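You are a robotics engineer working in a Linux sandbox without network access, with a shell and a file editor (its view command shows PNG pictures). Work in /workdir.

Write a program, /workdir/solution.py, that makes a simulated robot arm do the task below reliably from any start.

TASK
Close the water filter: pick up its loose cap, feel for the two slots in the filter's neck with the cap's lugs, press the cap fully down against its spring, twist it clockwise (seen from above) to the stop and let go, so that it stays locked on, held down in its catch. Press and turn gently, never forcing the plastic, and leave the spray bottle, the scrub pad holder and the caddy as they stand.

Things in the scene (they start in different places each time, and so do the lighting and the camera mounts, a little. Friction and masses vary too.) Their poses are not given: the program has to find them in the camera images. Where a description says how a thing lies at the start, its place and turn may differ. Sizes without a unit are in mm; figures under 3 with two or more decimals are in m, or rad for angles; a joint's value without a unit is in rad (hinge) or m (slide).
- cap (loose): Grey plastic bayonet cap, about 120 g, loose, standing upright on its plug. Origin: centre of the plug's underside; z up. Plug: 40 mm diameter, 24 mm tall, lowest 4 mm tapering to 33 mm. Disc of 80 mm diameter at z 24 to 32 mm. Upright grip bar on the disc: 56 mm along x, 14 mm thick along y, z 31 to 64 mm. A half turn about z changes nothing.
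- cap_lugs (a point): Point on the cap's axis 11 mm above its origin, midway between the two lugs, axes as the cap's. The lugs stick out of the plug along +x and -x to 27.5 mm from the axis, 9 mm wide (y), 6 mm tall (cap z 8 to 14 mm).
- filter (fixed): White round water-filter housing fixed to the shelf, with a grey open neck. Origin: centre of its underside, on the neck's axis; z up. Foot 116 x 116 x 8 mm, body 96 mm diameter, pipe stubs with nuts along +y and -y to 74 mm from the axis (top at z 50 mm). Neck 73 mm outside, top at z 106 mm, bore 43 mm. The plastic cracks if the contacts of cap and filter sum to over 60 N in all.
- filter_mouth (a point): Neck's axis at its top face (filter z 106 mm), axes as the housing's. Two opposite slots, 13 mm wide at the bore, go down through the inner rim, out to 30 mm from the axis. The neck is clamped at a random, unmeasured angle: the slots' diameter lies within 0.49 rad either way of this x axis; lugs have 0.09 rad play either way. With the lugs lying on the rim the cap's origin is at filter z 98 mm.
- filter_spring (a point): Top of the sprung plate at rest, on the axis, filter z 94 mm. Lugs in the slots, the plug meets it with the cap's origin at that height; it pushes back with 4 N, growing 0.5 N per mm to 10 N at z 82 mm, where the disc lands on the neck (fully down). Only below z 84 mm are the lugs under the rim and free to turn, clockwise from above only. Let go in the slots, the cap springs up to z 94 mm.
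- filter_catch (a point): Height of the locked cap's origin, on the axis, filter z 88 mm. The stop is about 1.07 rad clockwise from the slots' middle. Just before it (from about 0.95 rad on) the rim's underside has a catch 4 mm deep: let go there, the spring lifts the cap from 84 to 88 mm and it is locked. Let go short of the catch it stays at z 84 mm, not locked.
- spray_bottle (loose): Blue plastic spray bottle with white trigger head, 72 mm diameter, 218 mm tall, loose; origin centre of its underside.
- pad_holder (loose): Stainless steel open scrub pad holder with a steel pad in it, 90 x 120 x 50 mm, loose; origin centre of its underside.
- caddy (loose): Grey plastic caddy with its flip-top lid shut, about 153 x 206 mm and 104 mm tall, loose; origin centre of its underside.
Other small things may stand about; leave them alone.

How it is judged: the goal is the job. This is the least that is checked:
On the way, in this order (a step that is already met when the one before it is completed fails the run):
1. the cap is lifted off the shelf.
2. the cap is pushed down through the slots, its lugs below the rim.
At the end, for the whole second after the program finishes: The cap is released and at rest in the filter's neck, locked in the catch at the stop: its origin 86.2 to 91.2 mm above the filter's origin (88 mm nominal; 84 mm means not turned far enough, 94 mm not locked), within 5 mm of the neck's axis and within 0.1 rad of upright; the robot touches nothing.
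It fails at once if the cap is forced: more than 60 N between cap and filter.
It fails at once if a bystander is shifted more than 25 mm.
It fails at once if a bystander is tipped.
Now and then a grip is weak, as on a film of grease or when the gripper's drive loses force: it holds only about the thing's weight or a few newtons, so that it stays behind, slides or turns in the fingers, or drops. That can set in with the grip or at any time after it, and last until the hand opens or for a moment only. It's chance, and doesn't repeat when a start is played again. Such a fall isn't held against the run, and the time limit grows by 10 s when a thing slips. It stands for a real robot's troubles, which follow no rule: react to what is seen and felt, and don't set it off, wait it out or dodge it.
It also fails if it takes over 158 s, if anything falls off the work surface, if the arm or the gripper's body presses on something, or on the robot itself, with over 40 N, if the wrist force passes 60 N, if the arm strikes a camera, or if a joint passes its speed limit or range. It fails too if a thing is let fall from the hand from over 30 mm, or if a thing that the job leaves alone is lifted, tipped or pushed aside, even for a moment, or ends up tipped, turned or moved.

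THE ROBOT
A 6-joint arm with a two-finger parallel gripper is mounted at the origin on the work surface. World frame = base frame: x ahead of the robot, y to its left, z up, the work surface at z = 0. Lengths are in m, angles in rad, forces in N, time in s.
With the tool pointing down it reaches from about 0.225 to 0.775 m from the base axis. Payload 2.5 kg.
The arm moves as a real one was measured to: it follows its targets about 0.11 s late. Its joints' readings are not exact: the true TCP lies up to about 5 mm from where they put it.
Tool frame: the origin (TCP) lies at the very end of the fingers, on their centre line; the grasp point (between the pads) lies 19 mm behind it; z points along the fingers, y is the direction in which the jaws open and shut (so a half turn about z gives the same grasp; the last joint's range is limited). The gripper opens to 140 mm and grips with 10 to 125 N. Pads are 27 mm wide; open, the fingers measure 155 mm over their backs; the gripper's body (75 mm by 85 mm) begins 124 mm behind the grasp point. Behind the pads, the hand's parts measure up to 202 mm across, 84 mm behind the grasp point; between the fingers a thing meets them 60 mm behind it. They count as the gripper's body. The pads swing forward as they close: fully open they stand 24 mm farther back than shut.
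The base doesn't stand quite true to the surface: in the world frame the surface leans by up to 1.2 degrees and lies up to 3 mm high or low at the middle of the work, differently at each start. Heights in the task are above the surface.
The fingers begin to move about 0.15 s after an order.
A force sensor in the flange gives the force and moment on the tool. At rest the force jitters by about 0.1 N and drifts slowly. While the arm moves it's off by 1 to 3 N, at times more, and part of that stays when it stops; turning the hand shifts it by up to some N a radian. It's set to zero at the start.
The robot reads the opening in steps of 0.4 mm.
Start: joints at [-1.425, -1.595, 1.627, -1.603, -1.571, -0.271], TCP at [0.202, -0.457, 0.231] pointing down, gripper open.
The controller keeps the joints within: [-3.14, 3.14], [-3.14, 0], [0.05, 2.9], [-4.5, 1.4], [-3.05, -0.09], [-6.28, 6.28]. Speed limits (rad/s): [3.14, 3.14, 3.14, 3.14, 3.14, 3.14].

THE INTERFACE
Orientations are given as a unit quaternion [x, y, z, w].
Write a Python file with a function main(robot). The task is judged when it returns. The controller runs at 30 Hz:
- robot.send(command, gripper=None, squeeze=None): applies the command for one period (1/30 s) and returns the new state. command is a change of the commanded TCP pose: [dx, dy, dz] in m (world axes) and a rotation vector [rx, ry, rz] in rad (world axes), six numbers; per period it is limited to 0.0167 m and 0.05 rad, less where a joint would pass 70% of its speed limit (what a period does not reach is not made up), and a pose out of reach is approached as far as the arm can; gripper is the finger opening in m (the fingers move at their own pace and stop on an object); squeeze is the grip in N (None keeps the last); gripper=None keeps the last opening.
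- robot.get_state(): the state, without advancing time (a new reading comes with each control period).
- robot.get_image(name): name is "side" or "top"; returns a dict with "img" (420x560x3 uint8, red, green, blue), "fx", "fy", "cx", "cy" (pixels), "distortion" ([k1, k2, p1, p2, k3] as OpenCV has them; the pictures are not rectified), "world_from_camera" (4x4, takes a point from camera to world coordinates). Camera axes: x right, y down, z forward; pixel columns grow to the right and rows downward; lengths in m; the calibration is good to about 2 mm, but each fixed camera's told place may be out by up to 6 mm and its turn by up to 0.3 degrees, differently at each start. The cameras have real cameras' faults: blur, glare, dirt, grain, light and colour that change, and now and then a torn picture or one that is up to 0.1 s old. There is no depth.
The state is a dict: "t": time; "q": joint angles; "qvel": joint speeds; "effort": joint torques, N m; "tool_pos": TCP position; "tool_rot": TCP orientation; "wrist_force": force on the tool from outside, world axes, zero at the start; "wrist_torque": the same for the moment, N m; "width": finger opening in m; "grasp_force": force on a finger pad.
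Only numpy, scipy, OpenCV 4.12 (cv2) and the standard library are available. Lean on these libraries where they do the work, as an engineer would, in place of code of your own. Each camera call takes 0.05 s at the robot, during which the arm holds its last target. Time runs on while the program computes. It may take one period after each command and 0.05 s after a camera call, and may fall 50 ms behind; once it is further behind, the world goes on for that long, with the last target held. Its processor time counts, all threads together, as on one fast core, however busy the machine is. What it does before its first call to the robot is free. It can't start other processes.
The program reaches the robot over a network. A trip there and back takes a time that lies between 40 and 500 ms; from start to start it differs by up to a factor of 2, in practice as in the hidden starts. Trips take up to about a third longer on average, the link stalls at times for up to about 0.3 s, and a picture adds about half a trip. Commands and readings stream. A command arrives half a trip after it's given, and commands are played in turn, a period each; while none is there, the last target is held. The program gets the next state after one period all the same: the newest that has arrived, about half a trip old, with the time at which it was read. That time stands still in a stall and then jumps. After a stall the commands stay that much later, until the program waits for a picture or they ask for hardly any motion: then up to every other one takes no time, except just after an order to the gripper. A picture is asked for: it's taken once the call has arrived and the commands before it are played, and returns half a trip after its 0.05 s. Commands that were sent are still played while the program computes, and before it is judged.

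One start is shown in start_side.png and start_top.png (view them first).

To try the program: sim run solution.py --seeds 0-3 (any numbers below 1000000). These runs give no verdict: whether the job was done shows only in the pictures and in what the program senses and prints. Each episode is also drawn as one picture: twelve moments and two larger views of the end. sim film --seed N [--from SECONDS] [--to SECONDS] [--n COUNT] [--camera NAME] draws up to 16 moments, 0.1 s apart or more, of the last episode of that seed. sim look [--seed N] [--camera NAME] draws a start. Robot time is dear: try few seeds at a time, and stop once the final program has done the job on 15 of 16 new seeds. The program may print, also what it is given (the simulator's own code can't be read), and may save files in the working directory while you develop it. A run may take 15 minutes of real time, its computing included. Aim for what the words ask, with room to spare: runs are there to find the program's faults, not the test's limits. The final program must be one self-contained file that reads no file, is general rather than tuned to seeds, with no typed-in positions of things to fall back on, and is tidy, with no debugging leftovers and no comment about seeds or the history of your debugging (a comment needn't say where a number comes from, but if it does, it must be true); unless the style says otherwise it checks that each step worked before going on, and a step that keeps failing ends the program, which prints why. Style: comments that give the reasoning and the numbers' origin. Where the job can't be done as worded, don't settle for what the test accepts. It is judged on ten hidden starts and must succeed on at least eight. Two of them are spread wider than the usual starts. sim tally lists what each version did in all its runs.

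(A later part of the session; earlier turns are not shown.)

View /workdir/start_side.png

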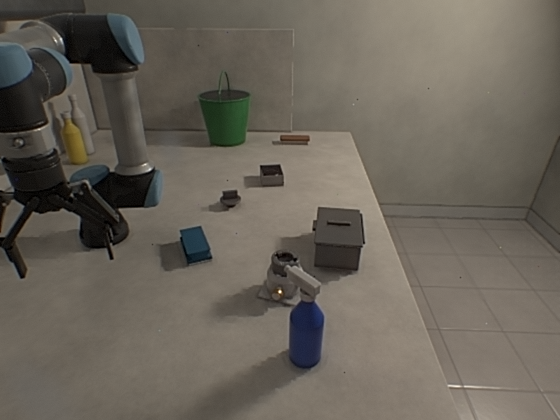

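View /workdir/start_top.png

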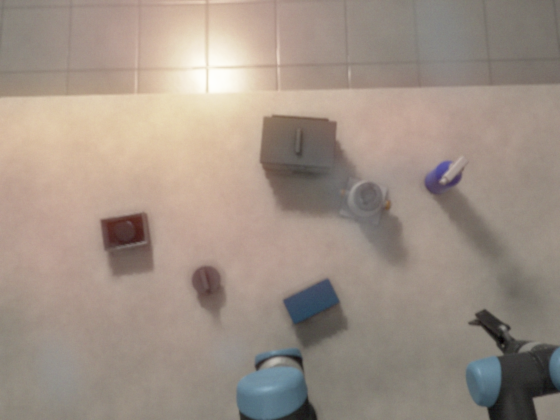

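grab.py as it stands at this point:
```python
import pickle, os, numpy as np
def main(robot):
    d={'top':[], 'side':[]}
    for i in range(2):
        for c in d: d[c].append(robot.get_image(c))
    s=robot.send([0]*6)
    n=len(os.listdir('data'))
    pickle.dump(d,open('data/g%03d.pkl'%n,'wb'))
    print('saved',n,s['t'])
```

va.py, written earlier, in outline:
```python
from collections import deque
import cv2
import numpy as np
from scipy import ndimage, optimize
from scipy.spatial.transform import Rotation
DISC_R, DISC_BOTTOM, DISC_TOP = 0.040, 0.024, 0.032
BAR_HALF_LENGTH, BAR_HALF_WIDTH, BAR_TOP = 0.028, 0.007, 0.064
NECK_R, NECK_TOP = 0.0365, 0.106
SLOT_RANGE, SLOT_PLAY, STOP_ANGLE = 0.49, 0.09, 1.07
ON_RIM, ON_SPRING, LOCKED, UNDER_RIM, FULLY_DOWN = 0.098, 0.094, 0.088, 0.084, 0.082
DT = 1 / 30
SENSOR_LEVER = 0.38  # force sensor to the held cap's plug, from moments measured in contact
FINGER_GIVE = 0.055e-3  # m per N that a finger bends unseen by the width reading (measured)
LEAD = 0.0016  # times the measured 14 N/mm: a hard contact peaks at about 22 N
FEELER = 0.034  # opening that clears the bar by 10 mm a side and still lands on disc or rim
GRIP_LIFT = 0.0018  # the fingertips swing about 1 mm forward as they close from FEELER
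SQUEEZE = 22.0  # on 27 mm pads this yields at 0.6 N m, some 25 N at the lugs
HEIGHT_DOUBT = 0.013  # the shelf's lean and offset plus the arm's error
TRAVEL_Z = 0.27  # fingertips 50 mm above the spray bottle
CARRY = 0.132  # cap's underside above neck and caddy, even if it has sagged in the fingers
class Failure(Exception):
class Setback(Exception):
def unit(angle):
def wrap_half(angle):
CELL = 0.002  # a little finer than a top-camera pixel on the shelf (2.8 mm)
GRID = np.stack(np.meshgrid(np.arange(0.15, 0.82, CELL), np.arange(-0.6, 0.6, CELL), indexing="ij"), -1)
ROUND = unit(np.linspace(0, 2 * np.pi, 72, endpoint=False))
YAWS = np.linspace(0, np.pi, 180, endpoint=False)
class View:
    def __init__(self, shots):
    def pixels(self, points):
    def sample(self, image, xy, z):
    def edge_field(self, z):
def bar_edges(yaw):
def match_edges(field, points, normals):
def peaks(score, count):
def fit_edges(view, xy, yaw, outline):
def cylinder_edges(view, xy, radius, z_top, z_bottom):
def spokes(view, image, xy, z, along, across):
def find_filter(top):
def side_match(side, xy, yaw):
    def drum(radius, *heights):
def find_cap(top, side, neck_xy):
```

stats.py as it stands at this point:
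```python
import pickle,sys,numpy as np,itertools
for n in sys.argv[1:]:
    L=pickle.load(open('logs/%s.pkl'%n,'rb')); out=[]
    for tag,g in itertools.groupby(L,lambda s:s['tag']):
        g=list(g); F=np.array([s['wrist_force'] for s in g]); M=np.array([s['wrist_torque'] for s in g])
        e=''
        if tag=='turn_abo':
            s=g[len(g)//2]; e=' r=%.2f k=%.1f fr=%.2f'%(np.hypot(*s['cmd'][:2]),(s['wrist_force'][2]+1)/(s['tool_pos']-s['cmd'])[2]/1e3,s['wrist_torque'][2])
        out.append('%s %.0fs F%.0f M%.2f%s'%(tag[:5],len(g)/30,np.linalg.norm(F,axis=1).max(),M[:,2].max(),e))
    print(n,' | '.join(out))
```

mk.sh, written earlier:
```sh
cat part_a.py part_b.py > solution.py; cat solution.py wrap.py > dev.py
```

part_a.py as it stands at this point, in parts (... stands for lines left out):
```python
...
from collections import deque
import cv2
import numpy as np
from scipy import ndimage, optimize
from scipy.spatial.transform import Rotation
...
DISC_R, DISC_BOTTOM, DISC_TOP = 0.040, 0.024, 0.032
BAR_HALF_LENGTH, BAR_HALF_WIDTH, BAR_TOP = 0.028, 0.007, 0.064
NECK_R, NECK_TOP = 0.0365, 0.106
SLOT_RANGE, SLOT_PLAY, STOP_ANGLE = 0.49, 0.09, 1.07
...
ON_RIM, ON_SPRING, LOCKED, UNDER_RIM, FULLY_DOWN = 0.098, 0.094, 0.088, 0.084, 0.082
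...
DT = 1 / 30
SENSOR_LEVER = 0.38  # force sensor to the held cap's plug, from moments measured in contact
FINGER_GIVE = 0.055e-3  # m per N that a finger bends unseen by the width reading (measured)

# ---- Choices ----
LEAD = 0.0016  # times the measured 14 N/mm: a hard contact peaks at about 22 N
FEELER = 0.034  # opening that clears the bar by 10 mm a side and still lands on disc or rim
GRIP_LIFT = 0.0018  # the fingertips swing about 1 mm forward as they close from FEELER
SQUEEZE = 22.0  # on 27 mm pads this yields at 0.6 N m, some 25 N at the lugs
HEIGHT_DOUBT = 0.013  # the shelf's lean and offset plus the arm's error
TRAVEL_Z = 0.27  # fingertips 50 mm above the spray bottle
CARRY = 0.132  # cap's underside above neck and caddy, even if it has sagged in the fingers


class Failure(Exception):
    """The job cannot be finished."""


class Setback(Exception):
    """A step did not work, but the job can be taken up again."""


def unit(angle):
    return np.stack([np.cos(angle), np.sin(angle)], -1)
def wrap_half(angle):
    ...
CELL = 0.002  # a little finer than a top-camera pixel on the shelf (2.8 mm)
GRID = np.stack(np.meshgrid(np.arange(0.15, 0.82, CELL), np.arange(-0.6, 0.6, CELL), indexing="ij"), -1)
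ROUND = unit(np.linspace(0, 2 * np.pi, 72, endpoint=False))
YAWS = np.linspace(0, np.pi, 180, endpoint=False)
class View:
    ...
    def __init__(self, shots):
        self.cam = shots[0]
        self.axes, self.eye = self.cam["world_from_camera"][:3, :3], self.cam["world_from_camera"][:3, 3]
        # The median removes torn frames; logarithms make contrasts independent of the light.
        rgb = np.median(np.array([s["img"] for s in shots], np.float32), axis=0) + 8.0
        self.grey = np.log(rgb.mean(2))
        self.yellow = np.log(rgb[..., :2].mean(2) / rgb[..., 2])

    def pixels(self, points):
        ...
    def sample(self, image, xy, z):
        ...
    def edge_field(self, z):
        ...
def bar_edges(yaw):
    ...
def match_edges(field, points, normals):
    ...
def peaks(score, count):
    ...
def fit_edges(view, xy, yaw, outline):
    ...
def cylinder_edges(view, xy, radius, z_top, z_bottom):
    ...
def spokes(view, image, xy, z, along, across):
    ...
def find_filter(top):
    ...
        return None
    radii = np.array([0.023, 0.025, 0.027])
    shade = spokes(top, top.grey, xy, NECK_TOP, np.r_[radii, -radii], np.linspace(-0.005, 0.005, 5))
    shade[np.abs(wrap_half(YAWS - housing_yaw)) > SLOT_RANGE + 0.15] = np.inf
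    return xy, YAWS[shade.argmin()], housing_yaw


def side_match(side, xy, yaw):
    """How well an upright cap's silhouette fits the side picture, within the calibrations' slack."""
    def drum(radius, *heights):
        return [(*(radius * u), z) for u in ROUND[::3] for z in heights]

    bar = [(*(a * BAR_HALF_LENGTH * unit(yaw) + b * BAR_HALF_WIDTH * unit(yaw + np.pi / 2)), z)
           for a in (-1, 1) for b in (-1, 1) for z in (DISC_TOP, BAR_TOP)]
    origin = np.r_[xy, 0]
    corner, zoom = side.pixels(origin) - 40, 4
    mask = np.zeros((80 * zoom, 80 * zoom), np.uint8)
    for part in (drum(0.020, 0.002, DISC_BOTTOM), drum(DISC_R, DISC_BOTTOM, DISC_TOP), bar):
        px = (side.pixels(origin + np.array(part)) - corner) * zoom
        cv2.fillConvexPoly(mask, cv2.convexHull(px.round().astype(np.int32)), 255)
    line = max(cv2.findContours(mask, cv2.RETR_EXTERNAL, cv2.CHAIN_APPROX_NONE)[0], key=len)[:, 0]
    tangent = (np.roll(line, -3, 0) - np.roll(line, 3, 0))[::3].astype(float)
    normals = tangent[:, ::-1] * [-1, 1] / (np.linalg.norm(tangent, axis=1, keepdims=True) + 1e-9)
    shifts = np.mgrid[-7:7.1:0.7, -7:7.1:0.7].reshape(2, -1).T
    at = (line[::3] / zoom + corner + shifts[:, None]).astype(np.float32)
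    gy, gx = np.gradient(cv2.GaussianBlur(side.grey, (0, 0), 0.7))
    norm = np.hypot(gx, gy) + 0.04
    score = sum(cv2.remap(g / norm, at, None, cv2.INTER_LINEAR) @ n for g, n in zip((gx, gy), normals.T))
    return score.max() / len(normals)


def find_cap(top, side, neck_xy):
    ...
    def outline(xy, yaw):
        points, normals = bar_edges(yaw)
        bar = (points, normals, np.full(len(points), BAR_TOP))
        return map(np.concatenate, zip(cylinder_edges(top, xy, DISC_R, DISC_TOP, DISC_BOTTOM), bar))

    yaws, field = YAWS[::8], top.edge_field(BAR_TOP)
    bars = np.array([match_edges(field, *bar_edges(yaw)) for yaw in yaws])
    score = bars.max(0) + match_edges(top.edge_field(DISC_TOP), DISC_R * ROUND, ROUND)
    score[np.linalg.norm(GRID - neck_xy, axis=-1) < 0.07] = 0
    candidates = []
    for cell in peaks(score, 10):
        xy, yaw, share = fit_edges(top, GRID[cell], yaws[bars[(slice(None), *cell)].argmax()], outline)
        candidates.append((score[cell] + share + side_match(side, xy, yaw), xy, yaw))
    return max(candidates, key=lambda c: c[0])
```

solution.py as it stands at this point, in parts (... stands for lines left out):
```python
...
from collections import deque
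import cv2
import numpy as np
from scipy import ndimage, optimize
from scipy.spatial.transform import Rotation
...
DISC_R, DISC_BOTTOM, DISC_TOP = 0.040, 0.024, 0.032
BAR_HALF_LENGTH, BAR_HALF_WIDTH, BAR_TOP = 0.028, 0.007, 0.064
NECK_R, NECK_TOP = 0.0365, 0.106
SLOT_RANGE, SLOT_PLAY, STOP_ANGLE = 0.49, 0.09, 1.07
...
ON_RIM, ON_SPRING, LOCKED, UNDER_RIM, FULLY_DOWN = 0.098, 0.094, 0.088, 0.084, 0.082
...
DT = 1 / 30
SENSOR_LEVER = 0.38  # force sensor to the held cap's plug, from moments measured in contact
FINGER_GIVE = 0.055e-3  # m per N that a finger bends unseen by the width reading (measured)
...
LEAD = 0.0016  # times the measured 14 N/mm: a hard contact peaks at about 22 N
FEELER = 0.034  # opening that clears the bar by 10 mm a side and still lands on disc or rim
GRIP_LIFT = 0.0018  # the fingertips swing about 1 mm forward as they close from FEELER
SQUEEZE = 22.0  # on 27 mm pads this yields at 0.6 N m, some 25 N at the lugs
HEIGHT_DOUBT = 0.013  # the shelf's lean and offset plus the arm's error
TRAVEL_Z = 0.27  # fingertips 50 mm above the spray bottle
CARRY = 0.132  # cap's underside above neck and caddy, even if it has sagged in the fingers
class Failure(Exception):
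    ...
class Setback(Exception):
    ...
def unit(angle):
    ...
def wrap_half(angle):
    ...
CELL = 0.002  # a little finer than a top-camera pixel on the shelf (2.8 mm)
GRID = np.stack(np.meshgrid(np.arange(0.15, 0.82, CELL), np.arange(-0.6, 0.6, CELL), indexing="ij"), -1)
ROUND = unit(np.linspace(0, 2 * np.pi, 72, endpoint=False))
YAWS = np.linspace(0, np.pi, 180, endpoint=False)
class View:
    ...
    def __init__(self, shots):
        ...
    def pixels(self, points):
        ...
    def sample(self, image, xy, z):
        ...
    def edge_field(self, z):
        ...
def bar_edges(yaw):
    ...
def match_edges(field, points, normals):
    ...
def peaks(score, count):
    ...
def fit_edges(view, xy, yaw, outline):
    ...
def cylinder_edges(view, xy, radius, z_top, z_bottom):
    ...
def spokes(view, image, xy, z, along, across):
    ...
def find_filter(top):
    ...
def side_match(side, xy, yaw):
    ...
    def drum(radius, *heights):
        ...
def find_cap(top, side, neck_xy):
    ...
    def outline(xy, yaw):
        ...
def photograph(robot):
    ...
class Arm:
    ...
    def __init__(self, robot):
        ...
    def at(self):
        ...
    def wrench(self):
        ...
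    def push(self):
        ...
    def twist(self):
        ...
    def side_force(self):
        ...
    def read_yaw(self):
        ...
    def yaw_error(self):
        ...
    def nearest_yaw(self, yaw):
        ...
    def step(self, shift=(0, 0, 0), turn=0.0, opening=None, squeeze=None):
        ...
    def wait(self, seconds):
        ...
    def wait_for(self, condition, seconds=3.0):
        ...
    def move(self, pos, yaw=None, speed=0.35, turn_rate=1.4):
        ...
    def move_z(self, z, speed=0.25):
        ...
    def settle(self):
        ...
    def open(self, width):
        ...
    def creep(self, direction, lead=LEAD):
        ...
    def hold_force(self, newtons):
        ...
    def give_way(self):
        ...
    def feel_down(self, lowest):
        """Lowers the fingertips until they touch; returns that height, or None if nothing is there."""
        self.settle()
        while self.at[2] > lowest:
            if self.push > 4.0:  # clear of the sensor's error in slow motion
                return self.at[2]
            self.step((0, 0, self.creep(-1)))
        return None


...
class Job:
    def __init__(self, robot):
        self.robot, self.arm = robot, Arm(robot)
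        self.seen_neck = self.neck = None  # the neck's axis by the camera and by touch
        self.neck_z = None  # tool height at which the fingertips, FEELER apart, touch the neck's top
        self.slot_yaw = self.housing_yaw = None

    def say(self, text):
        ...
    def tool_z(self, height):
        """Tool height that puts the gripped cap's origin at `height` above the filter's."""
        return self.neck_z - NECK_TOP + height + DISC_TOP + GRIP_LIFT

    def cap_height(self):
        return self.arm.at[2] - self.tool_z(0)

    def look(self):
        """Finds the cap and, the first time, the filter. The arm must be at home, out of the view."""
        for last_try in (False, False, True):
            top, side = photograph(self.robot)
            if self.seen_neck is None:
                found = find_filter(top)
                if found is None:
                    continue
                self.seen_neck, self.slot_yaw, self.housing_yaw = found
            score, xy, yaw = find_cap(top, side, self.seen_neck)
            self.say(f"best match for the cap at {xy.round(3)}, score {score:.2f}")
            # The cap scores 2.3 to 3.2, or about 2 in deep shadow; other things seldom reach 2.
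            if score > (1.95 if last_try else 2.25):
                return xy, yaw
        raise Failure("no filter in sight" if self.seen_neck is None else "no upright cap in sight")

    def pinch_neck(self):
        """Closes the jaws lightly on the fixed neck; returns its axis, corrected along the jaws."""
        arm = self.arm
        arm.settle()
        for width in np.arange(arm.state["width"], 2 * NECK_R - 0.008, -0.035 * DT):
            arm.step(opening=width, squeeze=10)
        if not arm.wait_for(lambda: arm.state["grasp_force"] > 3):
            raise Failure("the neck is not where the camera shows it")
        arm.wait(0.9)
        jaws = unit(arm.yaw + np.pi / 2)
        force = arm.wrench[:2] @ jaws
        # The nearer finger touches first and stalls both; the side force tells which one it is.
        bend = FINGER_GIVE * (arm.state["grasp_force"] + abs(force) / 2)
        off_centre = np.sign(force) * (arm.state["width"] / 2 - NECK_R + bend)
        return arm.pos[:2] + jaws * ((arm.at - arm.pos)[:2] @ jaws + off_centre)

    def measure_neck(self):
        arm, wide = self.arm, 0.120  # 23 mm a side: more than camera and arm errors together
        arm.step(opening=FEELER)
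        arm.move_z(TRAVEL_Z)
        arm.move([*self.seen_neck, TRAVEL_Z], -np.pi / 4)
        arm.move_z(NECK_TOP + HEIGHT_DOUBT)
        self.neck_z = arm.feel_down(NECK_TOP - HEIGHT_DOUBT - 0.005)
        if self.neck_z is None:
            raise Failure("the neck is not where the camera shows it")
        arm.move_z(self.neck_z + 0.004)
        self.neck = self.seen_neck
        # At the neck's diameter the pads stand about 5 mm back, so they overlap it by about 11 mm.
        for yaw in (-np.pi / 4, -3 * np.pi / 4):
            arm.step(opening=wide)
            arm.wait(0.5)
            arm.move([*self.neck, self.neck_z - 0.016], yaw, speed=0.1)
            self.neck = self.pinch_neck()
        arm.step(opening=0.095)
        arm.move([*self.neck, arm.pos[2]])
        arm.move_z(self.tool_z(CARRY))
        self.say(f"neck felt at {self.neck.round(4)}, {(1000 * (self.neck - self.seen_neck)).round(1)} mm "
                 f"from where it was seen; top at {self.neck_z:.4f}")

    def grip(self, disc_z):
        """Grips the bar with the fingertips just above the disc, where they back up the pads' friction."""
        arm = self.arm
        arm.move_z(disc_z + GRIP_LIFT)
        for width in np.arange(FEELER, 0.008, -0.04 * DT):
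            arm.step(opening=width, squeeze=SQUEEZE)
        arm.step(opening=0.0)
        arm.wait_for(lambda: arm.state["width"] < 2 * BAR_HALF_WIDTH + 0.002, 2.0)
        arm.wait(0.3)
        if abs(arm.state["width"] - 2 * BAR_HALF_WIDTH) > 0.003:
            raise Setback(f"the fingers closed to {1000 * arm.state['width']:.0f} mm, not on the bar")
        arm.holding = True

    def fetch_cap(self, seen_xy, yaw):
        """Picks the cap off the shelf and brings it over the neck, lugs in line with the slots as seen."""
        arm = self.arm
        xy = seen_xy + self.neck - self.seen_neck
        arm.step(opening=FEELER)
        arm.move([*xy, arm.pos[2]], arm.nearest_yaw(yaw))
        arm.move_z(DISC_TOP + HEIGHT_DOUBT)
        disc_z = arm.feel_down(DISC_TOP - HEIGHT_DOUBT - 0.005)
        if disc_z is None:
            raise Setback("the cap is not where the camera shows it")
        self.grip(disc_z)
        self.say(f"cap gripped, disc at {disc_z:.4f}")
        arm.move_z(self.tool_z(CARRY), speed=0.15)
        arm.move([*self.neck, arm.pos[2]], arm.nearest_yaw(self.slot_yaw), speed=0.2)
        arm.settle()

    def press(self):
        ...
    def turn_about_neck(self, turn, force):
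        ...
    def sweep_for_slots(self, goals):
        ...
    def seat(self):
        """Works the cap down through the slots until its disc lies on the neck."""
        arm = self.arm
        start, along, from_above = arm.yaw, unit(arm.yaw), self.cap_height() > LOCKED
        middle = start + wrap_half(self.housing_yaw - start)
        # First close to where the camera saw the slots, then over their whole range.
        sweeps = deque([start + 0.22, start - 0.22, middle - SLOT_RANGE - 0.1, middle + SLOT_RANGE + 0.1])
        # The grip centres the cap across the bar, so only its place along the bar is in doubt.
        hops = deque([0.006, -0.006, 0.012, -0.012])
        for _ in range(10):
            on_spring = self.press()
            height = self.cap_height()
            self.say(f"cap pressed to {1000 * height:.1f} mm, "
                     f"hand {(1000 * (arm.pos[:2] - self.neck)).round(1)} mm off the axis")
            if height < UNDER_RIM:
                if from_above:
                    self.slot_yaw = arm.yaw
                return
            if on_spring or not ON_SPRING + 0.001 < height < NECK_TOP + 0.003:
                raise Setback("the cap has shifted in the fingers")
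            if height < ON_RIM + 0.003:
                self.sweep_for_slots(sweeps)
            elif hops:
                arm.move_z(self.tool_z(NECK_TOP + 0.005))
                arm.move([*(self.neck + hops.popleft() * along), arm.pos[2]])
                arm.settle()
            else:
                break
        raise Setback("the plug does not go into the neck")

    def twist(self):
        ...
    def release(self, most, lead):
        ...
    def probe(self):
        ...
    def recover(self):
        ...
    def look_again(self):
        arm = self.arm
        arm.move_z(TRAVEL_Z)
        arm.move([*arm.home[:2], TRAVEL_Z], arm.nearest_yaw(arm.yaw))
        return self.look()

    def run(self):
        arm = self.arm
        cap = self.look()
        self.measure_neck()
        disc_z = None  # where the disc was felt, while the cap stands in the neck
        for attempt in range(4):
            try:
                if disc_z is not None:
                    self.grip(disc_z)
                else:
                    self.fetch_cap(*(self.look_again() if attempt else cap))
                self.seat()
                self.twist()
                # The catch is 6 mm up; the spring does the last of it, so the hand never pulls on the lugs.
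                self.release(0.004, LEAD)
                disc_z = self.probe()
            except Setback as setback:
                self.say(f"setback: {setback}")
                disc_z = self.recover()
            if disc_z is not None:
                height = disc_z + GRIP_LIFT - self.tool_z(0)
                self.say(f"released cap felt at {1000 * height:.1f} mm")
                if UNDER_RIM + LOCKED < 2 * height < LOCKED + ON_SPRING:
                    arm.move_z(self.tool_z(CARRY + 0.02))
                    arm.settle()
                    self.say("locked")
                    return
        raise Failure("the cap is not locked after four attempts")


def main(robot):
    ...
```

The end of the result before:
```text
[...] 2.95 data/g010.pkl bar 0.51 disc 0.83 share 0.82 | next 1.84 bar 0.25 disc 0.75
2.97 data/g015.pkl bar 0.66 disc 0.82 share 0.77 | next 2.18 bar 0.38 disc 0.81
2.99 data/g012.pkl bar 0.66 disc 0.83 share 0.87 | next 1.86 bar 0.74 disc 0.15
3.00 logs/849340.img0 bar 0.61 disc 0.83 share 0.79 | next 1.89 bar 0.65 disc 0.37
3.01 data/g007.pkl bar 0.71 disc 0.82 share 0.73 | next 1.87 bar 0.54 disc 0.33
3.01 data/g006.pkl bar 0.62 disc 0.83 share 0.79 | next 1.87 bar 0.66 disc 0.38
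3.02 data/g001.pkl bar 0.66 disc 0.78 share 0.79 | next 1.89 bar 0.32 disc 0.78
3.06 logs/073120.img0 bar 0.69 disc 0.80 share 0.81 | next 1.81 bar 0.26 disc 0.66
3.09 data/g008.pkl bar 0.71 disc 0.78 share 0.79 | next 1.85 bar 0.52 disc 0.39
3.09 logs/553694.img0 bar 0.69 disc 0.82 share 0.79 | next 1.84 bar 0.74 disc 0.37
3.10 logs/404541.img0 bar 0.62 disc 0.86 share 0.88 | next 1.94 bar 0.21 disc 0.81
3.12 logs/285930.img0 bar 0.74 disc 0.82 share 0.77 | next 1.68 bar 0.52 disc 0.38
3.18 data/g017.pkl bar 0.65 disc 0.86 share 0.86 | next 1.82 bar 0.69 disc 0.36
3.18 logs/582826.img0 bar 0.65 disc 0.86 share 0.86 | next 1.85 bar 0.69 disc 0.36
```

```bash
cd /workdir; cat > grab.py <<'E'
import pickle
def main(robot):
    d={'top':[robot.get_image('top') for _ in range(3)], 'side':[robot.get_image('side')]}
    pickle.dump(d,open('data/h%06d.pkl'%(int(d['top'][0]['img'].astype('i8').sum())%1000000),'wb'))
E
sim run grab.py --seeds 200-239 | tail -1; cat > ev.py <<'E'
import pickle,glob,numpy as np
from va import *
S=[(f,pickle.load(open(f,'rb'))) for f in sorted(glob.glob('data/*.pkl'))]
for f in glob.glob('logs/*.img'):
    I=pickle.load(open(f,'rb'))
    for k in range(0,len(I),4): S.append((f+str(k),dict(top=[i for n,i in I[k:k+3]],side=[I[k+3][1]])))
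R=[];T=[]
def feat(t,xy):
    ins=xy+(ROUND[:,None]*np.array([.01,.02,.03])[:,None]).reshape(-1,2); out=xy+(ROUND[:,None]*np.array([.06,.08,.1])[:,None]).reshape(-1,2)
    g=t.sample(t.grey,ins,.032); o=t.sample(t.grey,out,0); near=t.sample(t.grey,xy+ROUND*.05,.03)
    return np.percentile(g,70)-np.percentile(o,75), np.median(t.sample(t.yellow,ins,.032))-np.median(t.sample(t.yellow,out,0)), np.percentile(near,75)-np.percentile(o,75)
for f,d in S:
    t,s=View(d['top']),View(d['side']); F=find_filter(t)
    if F is None: print('NOFILTER',f); continue
    c=find_cap(t,s,F[0])
    R.append((c[0][0],f,*feat(t,c[0][1]),c[1][0],*feat(t,c[1][1]),*c[1][1]))
    G=np.stack(np.meshgrid(np.arange(-.06,.06,.001),np.arange(-.06,.06,.001),indexing='ij'),-1); r=[]
    for p,z,y in((F[0],.106,F[1]),(c[0][1],.064,c[0][2])):
        g=t.sample(t.grey,G+p,z); g=cv2.cvtColor(((g-g.min())/np.ptp(g)*255).astype('u1'),cv2.COLOR_GRAY2BGR)
        u=unit(y)[::-1]
        for k in(1,-1): cv2.line(g,tuple((60+k*u*34).astype(int)),tuple((60+k*u*55).astype(int)),(0,255,0),1)
        r.append(g)
    if '/h' in f: T.append(np.hstack(r))
for r in sorted(R): print('%.2f %-18s tone %.2f yel %.2f near %.2f | next %.2f tone %.2f yel %.2f near %.2f at %.2f %.2f'%r)
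cv2.imwrite('pics/z.png',np.vstack([np.hstack(T[i:i+5]) for i in range(0,40,5)]))
E
python3 ev.py
```

View /workdir/pics/z.png

```text
40 run
2.00 logs/384074.img4   tone -0.53 yel -0.03 near -0.07 | next 1.85 tone -1.13 yel -0.05 near -0.27 at 0.60 0.43
2.05 logs/384074.img12  tone -0.53 yel -0.03 near -0.11 | next 1.82 tone -1.17 yel -0.05 near -0.34 at 0.60 0.43
2.05 data/g004.pkl      tone -0.58 yel -0.04 near -0.40 | next 1.77 tone -0.99 yel -0.03 near -0.51 at 0.64 0.40
2.05 logs/384074.img8   tone -0.52 yel -0.03 near -0.09 | next 1.84 tone -0.40 yel -0.02 near -0.31 at 0.56 0.48
2.12 data/h759421.pkl   tone -0.52 yel -0.00 near -0.07 | next 1.92 tone -0.95 yel -0.06 near -0.52 at 0.51 0.41
2.23 data/h055442.pkl   tone -0.39 yel -0.09 near -0.36 | next 2.11 tone -0.54 yel -0.02 near -0.45 at 0.63 0.42
2.26 logs/339971.img0   tone -0.58 yel -0.03 near -0.08 | next 1.93 tone -0.43 yel -0.01 near -0.31 at 0.49 0.38
2.30 data/h310202.pkl   tone -0.54 yel -0.07 near -0.17 | next 2.12 tone -1.06 yel -0.11 near -0.55 at 0.65 0.44
2.31 data/g014.pkl      tone -0.55 yel -0.04 near -0.05 | next 1.92 tone -0.90 yel -0.05 near -0.43 at 0.57 0.38
2.34 logs/810485.img0   tone -0.60 yel -0.04 near -0.08 | next 1.89 tone -0.81 yel -0.05 near -0.35 at 0.57 0.38
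2.34 data/g000.pkl      tone -0.39 yel -0.05 near -0.06 | next 1.76 tone -0.47 yel -0.01 near -0.19 at 0.56 0.36
2.35 logs/632676.img0   tone -0.51 yel -0.04 near -0.06 | next 2.00 tone -0.91 yel -0.12 near -0.47 at 0.56 0.40
2.38 data/h465605.pkl   tone -0.55 yel -0.02 near -0.07 | next 1.78 tone -0.54 yel -0.00 near -0.03 at 0.60 0.39
2.46 data/h679637.pkl   tone -0.45 yel -0.05 near -0.05 | next 2.08 tone -0.51 yel -0.02 near -0.12 at 0.57 0.35
2.50 logs/657419.img0   tone -0.51 yel -0.05 near -0.47 | next 1.88 tone 0.02 yel -0.08 near -0.02 at 0.50 -0.50
2.51 data/h420969.pkl   tone -0.71 yel -0.04 near -0.07 | next 1.90 tone -1.13 yel -0.08 near -0.35 at 0.62 0.41
2.56 data/h735837.pkl   tone -0.54 yel -0.07 near -0.09 | next 1.95 tone -1.06 yel -0.08 near -0.49 at 0.60 0.41
2.56 data/g013.pkl      tone -0.53 yel -0.07 near -0.04 | next 1.85 tone -0.98 yel -0.10 near -0.39 at 0.63 0.41
2.58 data/h397425.pkl   tone -0.45 yel -0.10 near -0.07 | next 1.97 tone -0.44 yel -0.03 near -0.25 at 0.62 0.41
2.61 data/h683008.pkl   tone -0.58 yel 0.05 near -0.07 | next 1.82 tone -0.95 yel -0.01 near -0.46 at 0.55 0.46
2.62 data/h398631.pkl   tone -0.59 yel -0.02 near -0.09 | next 1.93 tone -0.40 yel -0.03 near -0.27 at 0.46 0.50
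2.65 data/h315994.pkl   tone -0.44 yel -0.05 near -0.07 | next 1.87 tone -0.44 yel -0.04 near -0.27 at 0.44 0.34
2.66 logs/875474.img0   tone -0.54 yel -0.04 near -0.07 | next 1.86 tone -0.49 yel -0.03 near -0.24 at 0.63 0.42
2.67 data/g016.pkl      tone -0.51 yel -0.04 near -0.07 | next 1.91 tone -0.72 yel -0.07 near -0.41 at 0.67 0.45
2.68 data/h276458.pkl   tone -0.55 yel -0.07 near -0.10 | next 2.04 tone -0.47 yel -0.04 near -0.12 at 0.52 0.38
2.68 data/h035196.pkl   tone -0.53 yel -0.03 near -0.06 | next 1.84 tone -0.66 yel -0.07 near -0.42 at 0.49 0.40
2.68 logs/886568.img0   tone -0.51 yel -0.03 near -0.07 | next 1.87 tone -0.72 yel -0.07 near -0.41 at 0.67 0.45
2.68 logs/953597.img0   tone -0.47 yel -0.06 near -0.06 | next 1.81 tone -1.10 yel 0.04 near -0.52 at 0.64 0.40
2.70 data/h462427.pkl   tone -0.43 yel -0.04 near -0.06 | next 1.83 tone -0.41 yel -0.05 near -0.26 at 0.55 0.42
2.71 data/g003.pkl      tone -0.47 yel -0.06 near -0.06 | next 1.91 tone -1.09 yel 0.03 near -0.46 at 0.64 0.40
2.72 data/h081056.pkl   tone -0.61 yel -0.08 near -0.07 | next 2.32 tone -0.85 yel -0.11 near -0.61 at 0.52 0.41
2.76 logs/955528.img0   tone -0.56 yel -0.07 near -0.06 | next 2.03 tone 0.08 yel -0.10 near -0.02 at 0.66 -0.43
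2.76 data/h632527.pkl   tone -0.65 yel -0.04 near -0.08 | next 1.85 tone -0.58 yel -0.02 near -0.29 at 0.66 0.45
2.77 data/h620849.pkl   tone -0.64 yel -0.06 near -0.09 | next 1.89 tone -0.04 yel -0.03 near -0.03 at 0.52 -0.41
2.77 data/g009.pkl      tone -0.49 yel -0.07 near -0.05 | next 1.81 tone -0.24 yel -0.01 near -0.01 at 0.64 0.39
2.77 data/h370962.pkl   tone -0.52 yel -0.04 near -0.03 | next 1.74 tone -0.50 yel -0.00 near -0.02 at 0.49 0.38
2.78 data/h698839.pkl   tone -0.46 yel -0.06 near -0.04 | next 2.05 tone 0.05 yel -0.11 near -0.03 at 0.62 -0.43
2.79 data/g018.pkl      tone -0.51 yel -0.10 near -0.07 | next 1.85 tone -1.04 yel -0.13 near -0.40 at 0.65 0.41
2.79 logs/868808.img0   tone -0.55 yel -0.03 near -0.04 | next 1.70 tone -0.11 yel -0.00 near -0.04 at 0.61 -0.41
2.80 logs/384074.img0   tone -0.61 yel -0.03 near -0.08 | next 1.86 tone -1.12 yel -0.04 near -0.29 at 0.60 0.43
2.82 data/g005.pkl      tone -0.57 yel 0.05 near -0.05 | next 1.88 tone -0.58 yel 0.04 near -0.13 at 0.65 0.37
2.82 logs/168842.img0   tone -0.60 yel -0.08 near -0.09 | next 2.05 tone -1.01 yel -0.10 near -0.37 at 0.50 0.44
2.84 data/h832369.pkl   tone -0.57 yel 0.01 near -0.07 | next 1.91 tone -0.47 yel -0.01 near -0.30 at 0.52 0.37
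2.84 data/g019.pkl      tone -0.60 yel -0.02 near -0.08 | next 1.82 tone -0.98 yel -0.03 near -0.49 at 0.64 0.41
2.84 data/g011.pkl      tone -0.51 yel -0.06 near -0.08 | next 1.68 tone -1.07 yel -0.09 near -0.14 at 0.67 0.42
2.84 logs/162393.img0   tone -0.56 yel 0.02 near -0.08 | next 1.85 tone -1.02 yel 0.11 near -0.39 at 0.52 0.42
2.85 data/h577373.pkl   tone -0.57 yel -0.06 near -0.07 | next 1.92 tone -0.55 yel -0.03 near -0.22 at 0.54 0.40
2.86 data/g002.pkl      tone -0.65 yel -0.01 near -0.08 | next 2.05 tone -1.31 yel -0.09 near -0.49 at 0.56 0.41
2.87 data/h952896.pkl   tone -0.56 yel -0.03 near -0.07 | next 1.81 tone -0.99 yel -0.06 near -0.53 at 0.60 0.38
2.88 data/h773569.pkl   tone -0.46 yel -0.09 near -0.07 | next 2.39 tone 0.10 yel -0.05 near -0.02 at 0.57 -0.45
2.88 logs/019081.img0   tone -0.64 yel -0.01 near -0.08 | next 1.84 tone -1.30 yel -0.08 near -0.54 at 0.56 0.41
2.89 data/h252110.pkl   tone -0.53 yel -0.11 near -0.08 | next 1.76 tone -0.50 yel -0.00 near -0.05 at 0.58 0.34
2.90 data/h021032.pkl   tone -0.57 yel -0.04 near -0.09 | next 2.03 tone -0.09 yel -0.06 near -0.01 at 0.57 -0.41
2.90 data/h359540.pkl   tone -0.48 yel -0.06 near -0.06 | next 1.82 tone -0.54 yel -0.00 near -0.24 at 0.55 0.36
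2.91 data/h014471.pkl   tone -0.57 yel -0.05 near -0.08 | next 1.88 tone -0.43 yel -0.07 near -0.12 at 0.56 0.48
2.93 logs/490378.img0   tone -0.59 yel -0.00 near -0.07 | next 1.95 tone -0.91 yel -0.04 near -0.44 at 0.45 0.41
2.94 data/h125470.pkl   tone -0.39 yel -0.08 near -0.07 | next 1.87 tone -0.84 yel -0.12 near -0.37 at 0.60 0.40
2.95 data/h140310.pkl   tone -0.58 yel -0.09 near -0.07 | next 2.03 tone -0.52 yel -0.03 near -0.36 at 0.42 0.34
2.95 data/g010.pkl      tone -0.58 yel -0.08 near -0.06 | next 1.84 tone -0.81 yel -0.10 near -0.34 at 0.47 0.43
2.97 data/g015.pkl      tone -0.60 yel -0.01 near -0.08 | next 2.18 tone -0.90 yel -0.04 near -0.49 at 0.46 0.42
2.99 data/g012.pkl      tone -0.57 yel -0.04 near -0.07 | next 1.86 tone -0.37 yel -0.03 near -0.31 at 0.52 0.45
3.00 logs/849340.img0   tone -0.60 yel -0.05 near -0.05 | next 1.89 tone -0.58 yel -0.02 near -0.04 at 0.62 0.42
3.01 data/g007.pkl      tone -0.63 yel -0.03 near -0.10 | next 1.87 tone -0.02 yel -0.16 near -0.02 at 0.52 -0.47
3.01 data/g006.pkl      tone -0.60 yel -0.05 near -0.05 | next 1.87 tone -0.58 yel -0.01 near -0.05 at 0.62 0.42
3.02 data/g001.pkl      tone -0.54 yel 0.02 near -0.07 | next 1.89 tone -0.77 yel -0.06 near -0.31 at 0.57 0.37
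3.03 data/h978534.pkl   tone -0.55 yel -0.04 near -0.10 | next 1.87 tone -0.49 yel -0.03 near -0.03 at 0.57 0.30
3.03 data/h870776.pkl   tone -0.62 yel -0.09 near -0.36 | next 1.82 tone -0.65 yel -0.50 near -0.02 at 0.70 -0.40
3.05 data/h525811.pkl   tone -0.62 yel -0.03 near -0.08 | next 1.84 tone -0.47 yel -0.01 near -0.01 at 0.44 0.35
3.06 data/h386112.pkl   tone -0.50 yel 0.07 near -0.06 | next 1.98 tone -0.53 yel 0.05 near -0.38 at 0.63 0.41
3.06 logs/073120.img0   tone -0.66 yel 0.02 near -0.10 | next 1.81 tone -0.75 yel -0.01 near -0.45 at 0.55 0.40
3.09 data/g008.pkl      tone -0.56 yel -0.03 near -0.07 | next 1.85 tone -0.04 yel -0.08 near -0.03 at 0.49 -0.42
3.09 logs/553694.img0   tone -0.58 yel -0.06 near -0.07 | next 1.84 tone -0.55 yel -0.02 near -0.38 at 0.52 0.40
3.10 logs/404541.img0   tone -0.75 yel -0.09 near -0.10 | next 1.94 tone -1.12 yel -0.09 near -0.31 at 0.51 0.39
3.12 data/h820897.pkl   tone -0.64 yel -0.04 near -0.05 | next 1.84 tone -0.56 yel -0.03 near -0.45 at 0.47 0.40
3.12 data/h352456.pkl   tone -0.48 yel -0.08 near -0.09 | next 1.70 tone -0.49 yel -0.04 near -0.40 at 0.57 0.42
3.12 logs/285930.img0   tone -0.60 yel 0.01 near -0.09 | next 1.68 tone -0.47 yel 0.00 near -0.13 at 0.48 0.35
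3.17 data/h605046.pkl   tone -0.63 yel -0.03 near -0.09 | next 1.97 tone -0.98 yel -0.09 near -0.52 at 0.58 0.41
3.18 data/g017.pkl      tone -0.64 yel -0.01 near -0.08 | next 1.82 tone -0.50 yel -0.01 near -0.09 at 0.59 0.32
3.18 logs/582826.img0   tone -0.64 yel -0.01 near -0.08 | next 1.85 tone -0.51 yel -0.01 near -0.11 at 0.59 0.32
3.19 data/h251016.pkl   tone -0.59 yel -0.02 near -0.08 | next 1.95 tone -0.84 yel -0.06 near -0.48 at 0.50 0.41
3.23 data/h157363.pkl   tone -0.62 yel -0.04 near -0.09 | next 2.08 tone -1.07 yel -0.05 near -0.49 at 0.63 0.37
3.24 data/h731943.pkl   tone -0.58 yel -0.06 near -0.06 | next 1.92 tone -0.46 yel -0.04 near -0.36 at 0.49 0.39
3.26 data/h693696.pkl   tone -0.59 yel -0.06 near -0.12 | next 1.92 tone -0.68 yel -0.57 near -0.01 at 0.60 -0.43
```

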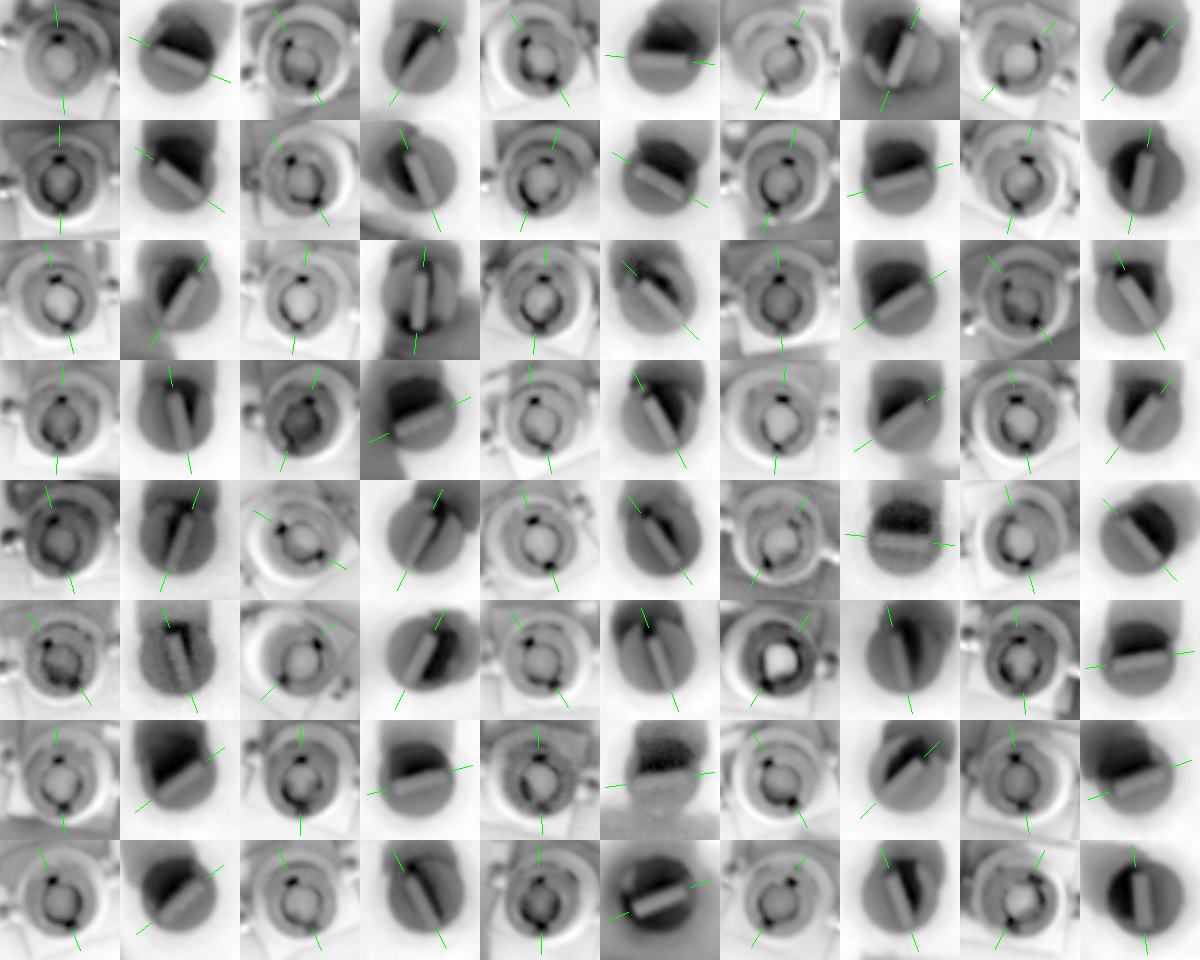

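```bash
cd /workdir; python3 - <<'E'
s=open('part_a.py').read()
s=s.replace('''        candidates.append((score[cell] + share + side_match(side, xy, yaw), xy, yaw))
''','''        # The cap's grey is 0.35 to 0.75 darker than the shelf (in log brightness); the steel pad
        # is mostly darker still, and the bottle's trigger head lighter.
        inside, around = (top.sample(top.grey, xy + ROUND[:, None] * np.array(radii)[:, None], DISC_TOP)
                          for radii in ([0.01, 0.02, 0.03], [0.06, 0.08, 0.10]))
        off_tone = max(abs(np.percentile(around, 75) - np.percentile(inside, 70) - 0.55) - 0.2, 0)
        candidates.append((score[cell] + share + side_match(side, xy, yaw) - 1.5 * off_tone, xy, yaw))
''')
s=s.replace("SQUEEZE = 22.0  # on 27 mm pads this yields at 0.6 N m, some 25 N at the lugs","SQUEEZE = 22.0  # firm enough to keep the cap square in the pads while it is pressed and turned")
open('part_a.py','w').write(s)
s=open('part_b.py').read()
s=s.replace('''            if self.push > 4.0:  # clear of the sensor's error in slow motion
''','''            # A cap riding on the spring pushes back with under 3 N, too near the wrist sensor's
            # drift to rely on; the pads' own force reading doesn't drift.
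            if self.push > 4.0 or (self.push > 0.8 and self.state["grasp_force"] > 1.0):
''')
a=s.index("    def look(self"); b=s.index("    def pinch_neck")
s=s[:a]+'''    def look(self, least):
        """Finds the cap and, the first time, the filter. The arm must be out of the top camera's way.

        An upright cap scores 2.0 (in deep shadow) to 3.2. Below CLEAR_MATCH new pictures are
        taken, and the best of them must score `least`.
        """
        best = (0, None, None)
        for _ in range(3):
            top, side = photograph(self.robot)
            if self.seen_neck is None:
                found = find_filter(top)
                if found is None:
                    continue
                self.seen_neck, self.slot_yaw, self.housing_yaw = found
            best = max(best, find_cap(top, side, self.seen_neck), key=lambda match: match[0])
            if best[0] > CLEAR_MATCH:
                break
        if self.seen_neck is None:
            raise Failure("no filter in sight")
        if best[0] < least:
            raise Failure(f"no upright cap in sight (best match {best[0]:.2f})")
        self.say(f"cap seen at {best[1].round(3)}, match {best[0]:.2f}")
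        return best[1:]

'''+s[b:]
s=s.replace("        return self.look()","        return self.look(CLEAR_MATCH)  # a fallen cap may have tipped over, so nothing less will do")
s=s.replace("cap = self.look()","cap = self.look(1.8)")
a=s.index("    def grip(self"); b=s.index("    def fetch_cap")
s=s[:a]+'''    def grip(self, disc_z):
        """Grips the bar with the fingertips just above the disc, where they back up the pads' friction."""
        arm = self.arm
        arm.move_z(disc_z + GRIP_LIFT)
        for _ in range(3):
            # Closing slowly slides the cap to the middle of the jaws without tipping it.
            for width in np.arange(FEELER, 0.008, -0.04 * DT):
                arm.step(opening=width, squeeze=SQUEEZE)
            arm.step(opening=0.0)
            arm.wait_for(lambda: arm.state["width"] < 2 * BAR_HALF_WIDTH + 0.0015, 2.0)
            arm.wait(0.3)
            if abs(arm.state["width"] - 2 * BAR_HALF_WIDTH) > 0.002:
                raise Setback(f"the fingers closed to {1000 * arm.state['width']:.0f} mm, not on the bar")
            if arm.state["grasp_force"] > 0.6 * SQUEEZE:
                arm.holding = True
                return
            self.say("the grip is weak; gripping again")
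            arm.open(FEELER)
        raise Setback("the grip stays weak")

'''+s[b:]
s=s.replace('''        arm.move([*self.neck, arm.pos[2]], arm.nearest_yaw(self.slot_yaw), speed=0.2)
''','''        self.slot_yaw = arm.nearest_yaw(self.slot_yaw)
        arm.move([*self.neck, arm.pos[2]], self.slot_yaw, speed=0.2)
''')
s=s.replace('''                if UNDER_RIM + LOCKED < 2 * height < LOCKED + ON_SPRING:
''','''                # Locked means the catch's height, and that only well round from the slots.
                if abs(height - LOCKED) < 0.002 and self.slot_yaw - arm.yaw > STOP_ANGLE / 2:
''')
s=s.replace("self.cap_height() > LOCKED\n","self.cap_height() > LOCKED + 0.003\n")
open('part_b.py','w').write(s)
s=open('part_a.py').read()
s=s.replace("\n\n\nclass Failure","\nCLEAR_MATCH = 2.25  # a cap lying upside down scored about 2.05\n\n\nclass Failure")
open('part_a.py','w').write(s)
E
sh mk.sh; sed 's/return max(candidates.*/return sorted(candidates,key=lambda c:-c[0])/' part_a.py > va.py; cat > ev2.py <<'E'
import pickle,glob,numpy as np
from va import *
S=[(f,pickle.load(open(f,'rb'))) for f in sorted(glob.glob('data/*.pkl'))]
R=[]
for f,d in S:
    t,s=View(d['top']),View(d['side']); F=find_filter(t); c=find_cap(t,s,F[0])
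    y=cv2.GaussianBlur(t.sample(t.yellow,GRID,.14),(0,0),6); y[:,GRID[0,:,1]>-.25]=9; y[GRID[:,0,0]<.3]=9
    B=GRID[np.unravel_index(y.argmin(),y.shape)]
    R.append((c[0][0],c[0][0]-c[1][0],np.linalg.norm(B-F[0]),np.linalg.norm(B-c[0][1]),np.linalg.norm(c[0][1]-F[0]),*F[0],*c[0][1],*B))
R=np.array(R); np.set_printoptions(precision=3,suppress=True,linewidth=150)
print('score margin dBF dBC dCF Fx Fy Cx Cy Bx By');print(np.sort(R,0)[:5]); print(np.sort(R,0)[-2:])
E
python3 ev2.py
```

```text
score margin dBF dBC dCF Fx Fy Cx Cy Bx By
[[ 2.048  0.121  0.158  0.128  0.154  0.383 -0.278  0.377 -0.268  0.444 -0.446]
 [ 2.124  0.304  0.161  0.137  0.163  0.384 -0.255  0.402 -0.256  0.488 -0.444]
 [ 2.226  0.345  0.168  0.144  0.176  0.398 -0.249  0.406 -0.253  0.49  -0.436]
 [ 2.297  0.381  0.182  0.182  0.177  0.404 -0.235  0.42  -0.238  0.494 -0.432]
 [ 2.307  0.476  0.186  0.188  0.188  0.407 -0.22   0.433 -0.221  0.496 -0.43 ]]
[[ 3.241  1.416  0.652  0.689  0.47   0.639  0.291  0.656  0.264  0.672 -0.332]
 [ 3.257  1.528  0.727  0.742  0.476  0.653  0.305  0.662  0.273  0.676 -0.306]]
```

```bash
cd /workdir; python3 - <<'E'
s=open('part_a.py').read()
s=s.replace('''rgb[..., 2])
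''','''rgb[..., 2])
        self.blue = np.log(rgb[..., 2] / rgb[..., 1])
''',1)
s=s.replace('''def side_match(''','''def bottle_bearing(top, xy):
    """Direction from xy to the spray bottle if it is near (the bluest thing around); else arbitrary."""
    near = (np.linalg.norm(GRID - xy, axis=-1) < 0.26)
    blue = cv2.GaussianBlur(top.sample(top.blue, GRID, 0.12), (0, 0), 0.012 / CELL)
    dx, dy = GRID[near][blue[near].argmax()] - xy
    return np.arctan2(dy, dx)


def side_match(''').replace("near = (np.linalg.norm(GRID - xy, axis=-1) < 0.26)","near = np.linalg.norm(GRID - xy, axis=-1) < 0.26")
open('part_a.py','w').write(s)
s=open('part_b.py').read()
s=s.replace("self.slot_yaw = self.housing_yaw = None","self.slot_yaw = self.housing_yaw = self.bottle_bearing = None")
s=s.replace('''self.housing_yaw = found
''','''self.housing_yaw = found
                self.bottle_bearing = bottle_bearing(top, self.seen_neck)
''')
s=s.replace('''        arm.step(opening=FEELER)
        arm.move_z(TRAVEL_Z)
        arm.move([*self.seen_neck, TRAVEL_Z], -np.pi / 4)
''','''        # The open hand is 0.2 m across at the height of the bottle's head: keep the jaws at
        # least 45 degrees off it, in both pinches and in the turn between them.
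        first_yaw = arm.nearest_yaw(self.bottle_bearing + np.pi / 4)
        arm.step(opening=FEELER)
        arm.move_z(TRAVEL_Z)
        arm.move([*self.seen_neck, TRAVEL_Z], first_yaw)
''').replace("(-np.pi / 4, -3 * np.pi / 4)","(first_yaw, first_yaw - np.pi / 2)")
s=s.replace('''    def measure_neck(self):
''','''    def measure_neck(self):
        """Feels the neck's top, then its axis with two pinches at right angles."""
''')
open('part_b.py','w').write(s)
E
sh mk.sh; python3 - <<'E'
import pickle,glob,numpy as np
from part_a import *
for f in sorted(glob.glob('data/*.pkl')):
    t=View(pickle.load(open(f,'rb'))['top']); F=find_filter(t)[0]
    y=cv2.GaussianBlur(t.sample(t.yellow,GRID,.14),(0,0),6); y[:,GRID[0,:,1]>-.25]=9; y[GRID[:,0,0]<.3]=9
    d=GRID[np.unravel_index(y.argmin(),y.shape)]-F
    if np.linalg.norm(d)<.24: print(round(np.linalg.norm(d),2),round(np.arctan2(d[1],d[0]),2),round(bottle_bearing(t,F),2),end=' | ')
E
echo; i=33; for m in neck lift; do (cat dev.py; echo "MODE='$m'"; cat inj.py) > dev_$m.py; sim run dev_$m.py --seeds $i; i=$((i+1)); done | tee out.txt;  N=$(awk '/ log /{print $2}' out.txt); python3 stats.py $N
```

```text
0.19 -1.78 -1.77 | 0.23 -0.99 -1.0 | 0.17 -1.69 -1.67 | 0.2 -1.79 -1.76 | 0.19 -2.17 -2.15 | 0.21 -1.78 -1.76 | 0.21 -2.04 -2.01 | 0.23 -1.5 -1.49 | 0.16 -1.85 -1.83 | 0.18 -1.46 -1.46 | 0.16 -0.5 -0.52 | 
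seed 33: ran (95.24 s, 0.77 s of it while the program computed)
  peaks (forces smoothed over 0.04 s; joint_speed as a share of its limit): {'wrist_N': 19.81, 'joint_speed': 0.44}
  printed:
       3.8 s  cap seen at [ 0.448 -0.204], match 2.82
      27.4 s  neck felt at [0.6039 0.224 ], [3.5 3.1] mm from where it was seen; top at 0.1064
      38.3 s  cap gripped, disc at 0.0361
    inject neck
      45.5 s  setback: the cap slipped out of the fingers
      64.5 s  released cap felt at 93.9 mm
      74.2 s  cap pressed to 81.7 mm, hand [-0.7 -0.2] mm off the axis
      87.3 s  stop met after 1.05 rad
      91.9 s  released cap felt at 88.0 mm
      93.4 s  locked
    log 168842
seed 33 drawn, picture: /workdir/pics/film_82_33.png
1 run
seed 34: ran (100.7 s, 1.3 s of it while the program computed)
  peaks (forces smoothed over 0.04 s; joint_speed as a share of its limit): {'wrist_N': 22.04, 'joint_speed': 0.63}
  printed:
       3.3 s  cap seen at [0.601 0.195], match 2.92
      25.4 s  neck felt at [ 0.5092 -0.143 ], [4.3 7.5] mm from where it was seen; top at 0.1051
      36.5 s  cap gripped, disc at 0.0325
    inject lift
      37.8 s  setback: the cap slipped out of the fingers
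      47.0 s  cap seen at [0.605 0.195], match 2.87
      59.5 s  cap gripped, disc at 0.0325
      82.5 s  cap pressed to 82.0 mm, hand [-0.8  0.4] mm off the axis
      93.0 s  stop met after 1.01 rad
      97.4 s  released cap felt at 88.0 mm
      98.9 s  locked
    log 927831
seed 34 drawn, picture: /workdir/pics/film_83_34.png
1 run
168842 measu 12s F18 M0.01 | pinch 4s F20 M0.01 | measu 2s F19 M0.01 | pinch 4s F19 M0.03 | measu 1s F18 M0.03 | fetch 9s F3 M0.02 | grip 2s F17 M0.01 | fetch 6s F3 M0.01 | press 1s F3 M0.01 | recov 1s F3 M0.01 | relea 2s F4 M0.01 | probe 16s F4 M0.01 | grip 2s F4 M0.01 | press 8s F20 M0.01 | turn_ 13s F20 M0.27 r=0.64 k=9.3 fr=0.06 | twist 0s F13 M0.37 | relea 2s F13 M0.58 | probe 3s F3 M0.01 | run 2s F6 M0.02
927831 measu 12s F19 M0.04 | pinch 4s F22 M0.30 | measu 2s F22 M0.30 | pinch 4s F22 M0.12 | measu 1s F22 M0.12 | fetch 9s F3 M0.03 | grip 2s F17 M0.03 | fetch 1s F3 M0.03 | recov 2s F2 M0.02 | look_ 4s F3 M0.04 | fetch 11s F3 M0.03 | grip 2s F17 M0.04 | fetch 5s F4 M0.03 | press 18s F21 M0.03 | turn_ 10s F20 M0.24 r=0.53 k=13.1 fr=0.07 | twist 0s F11 M0.48 | relea 2s F11 M0.61 | probe 2s F2 M0.02 | run 2s F6 M0.02
```

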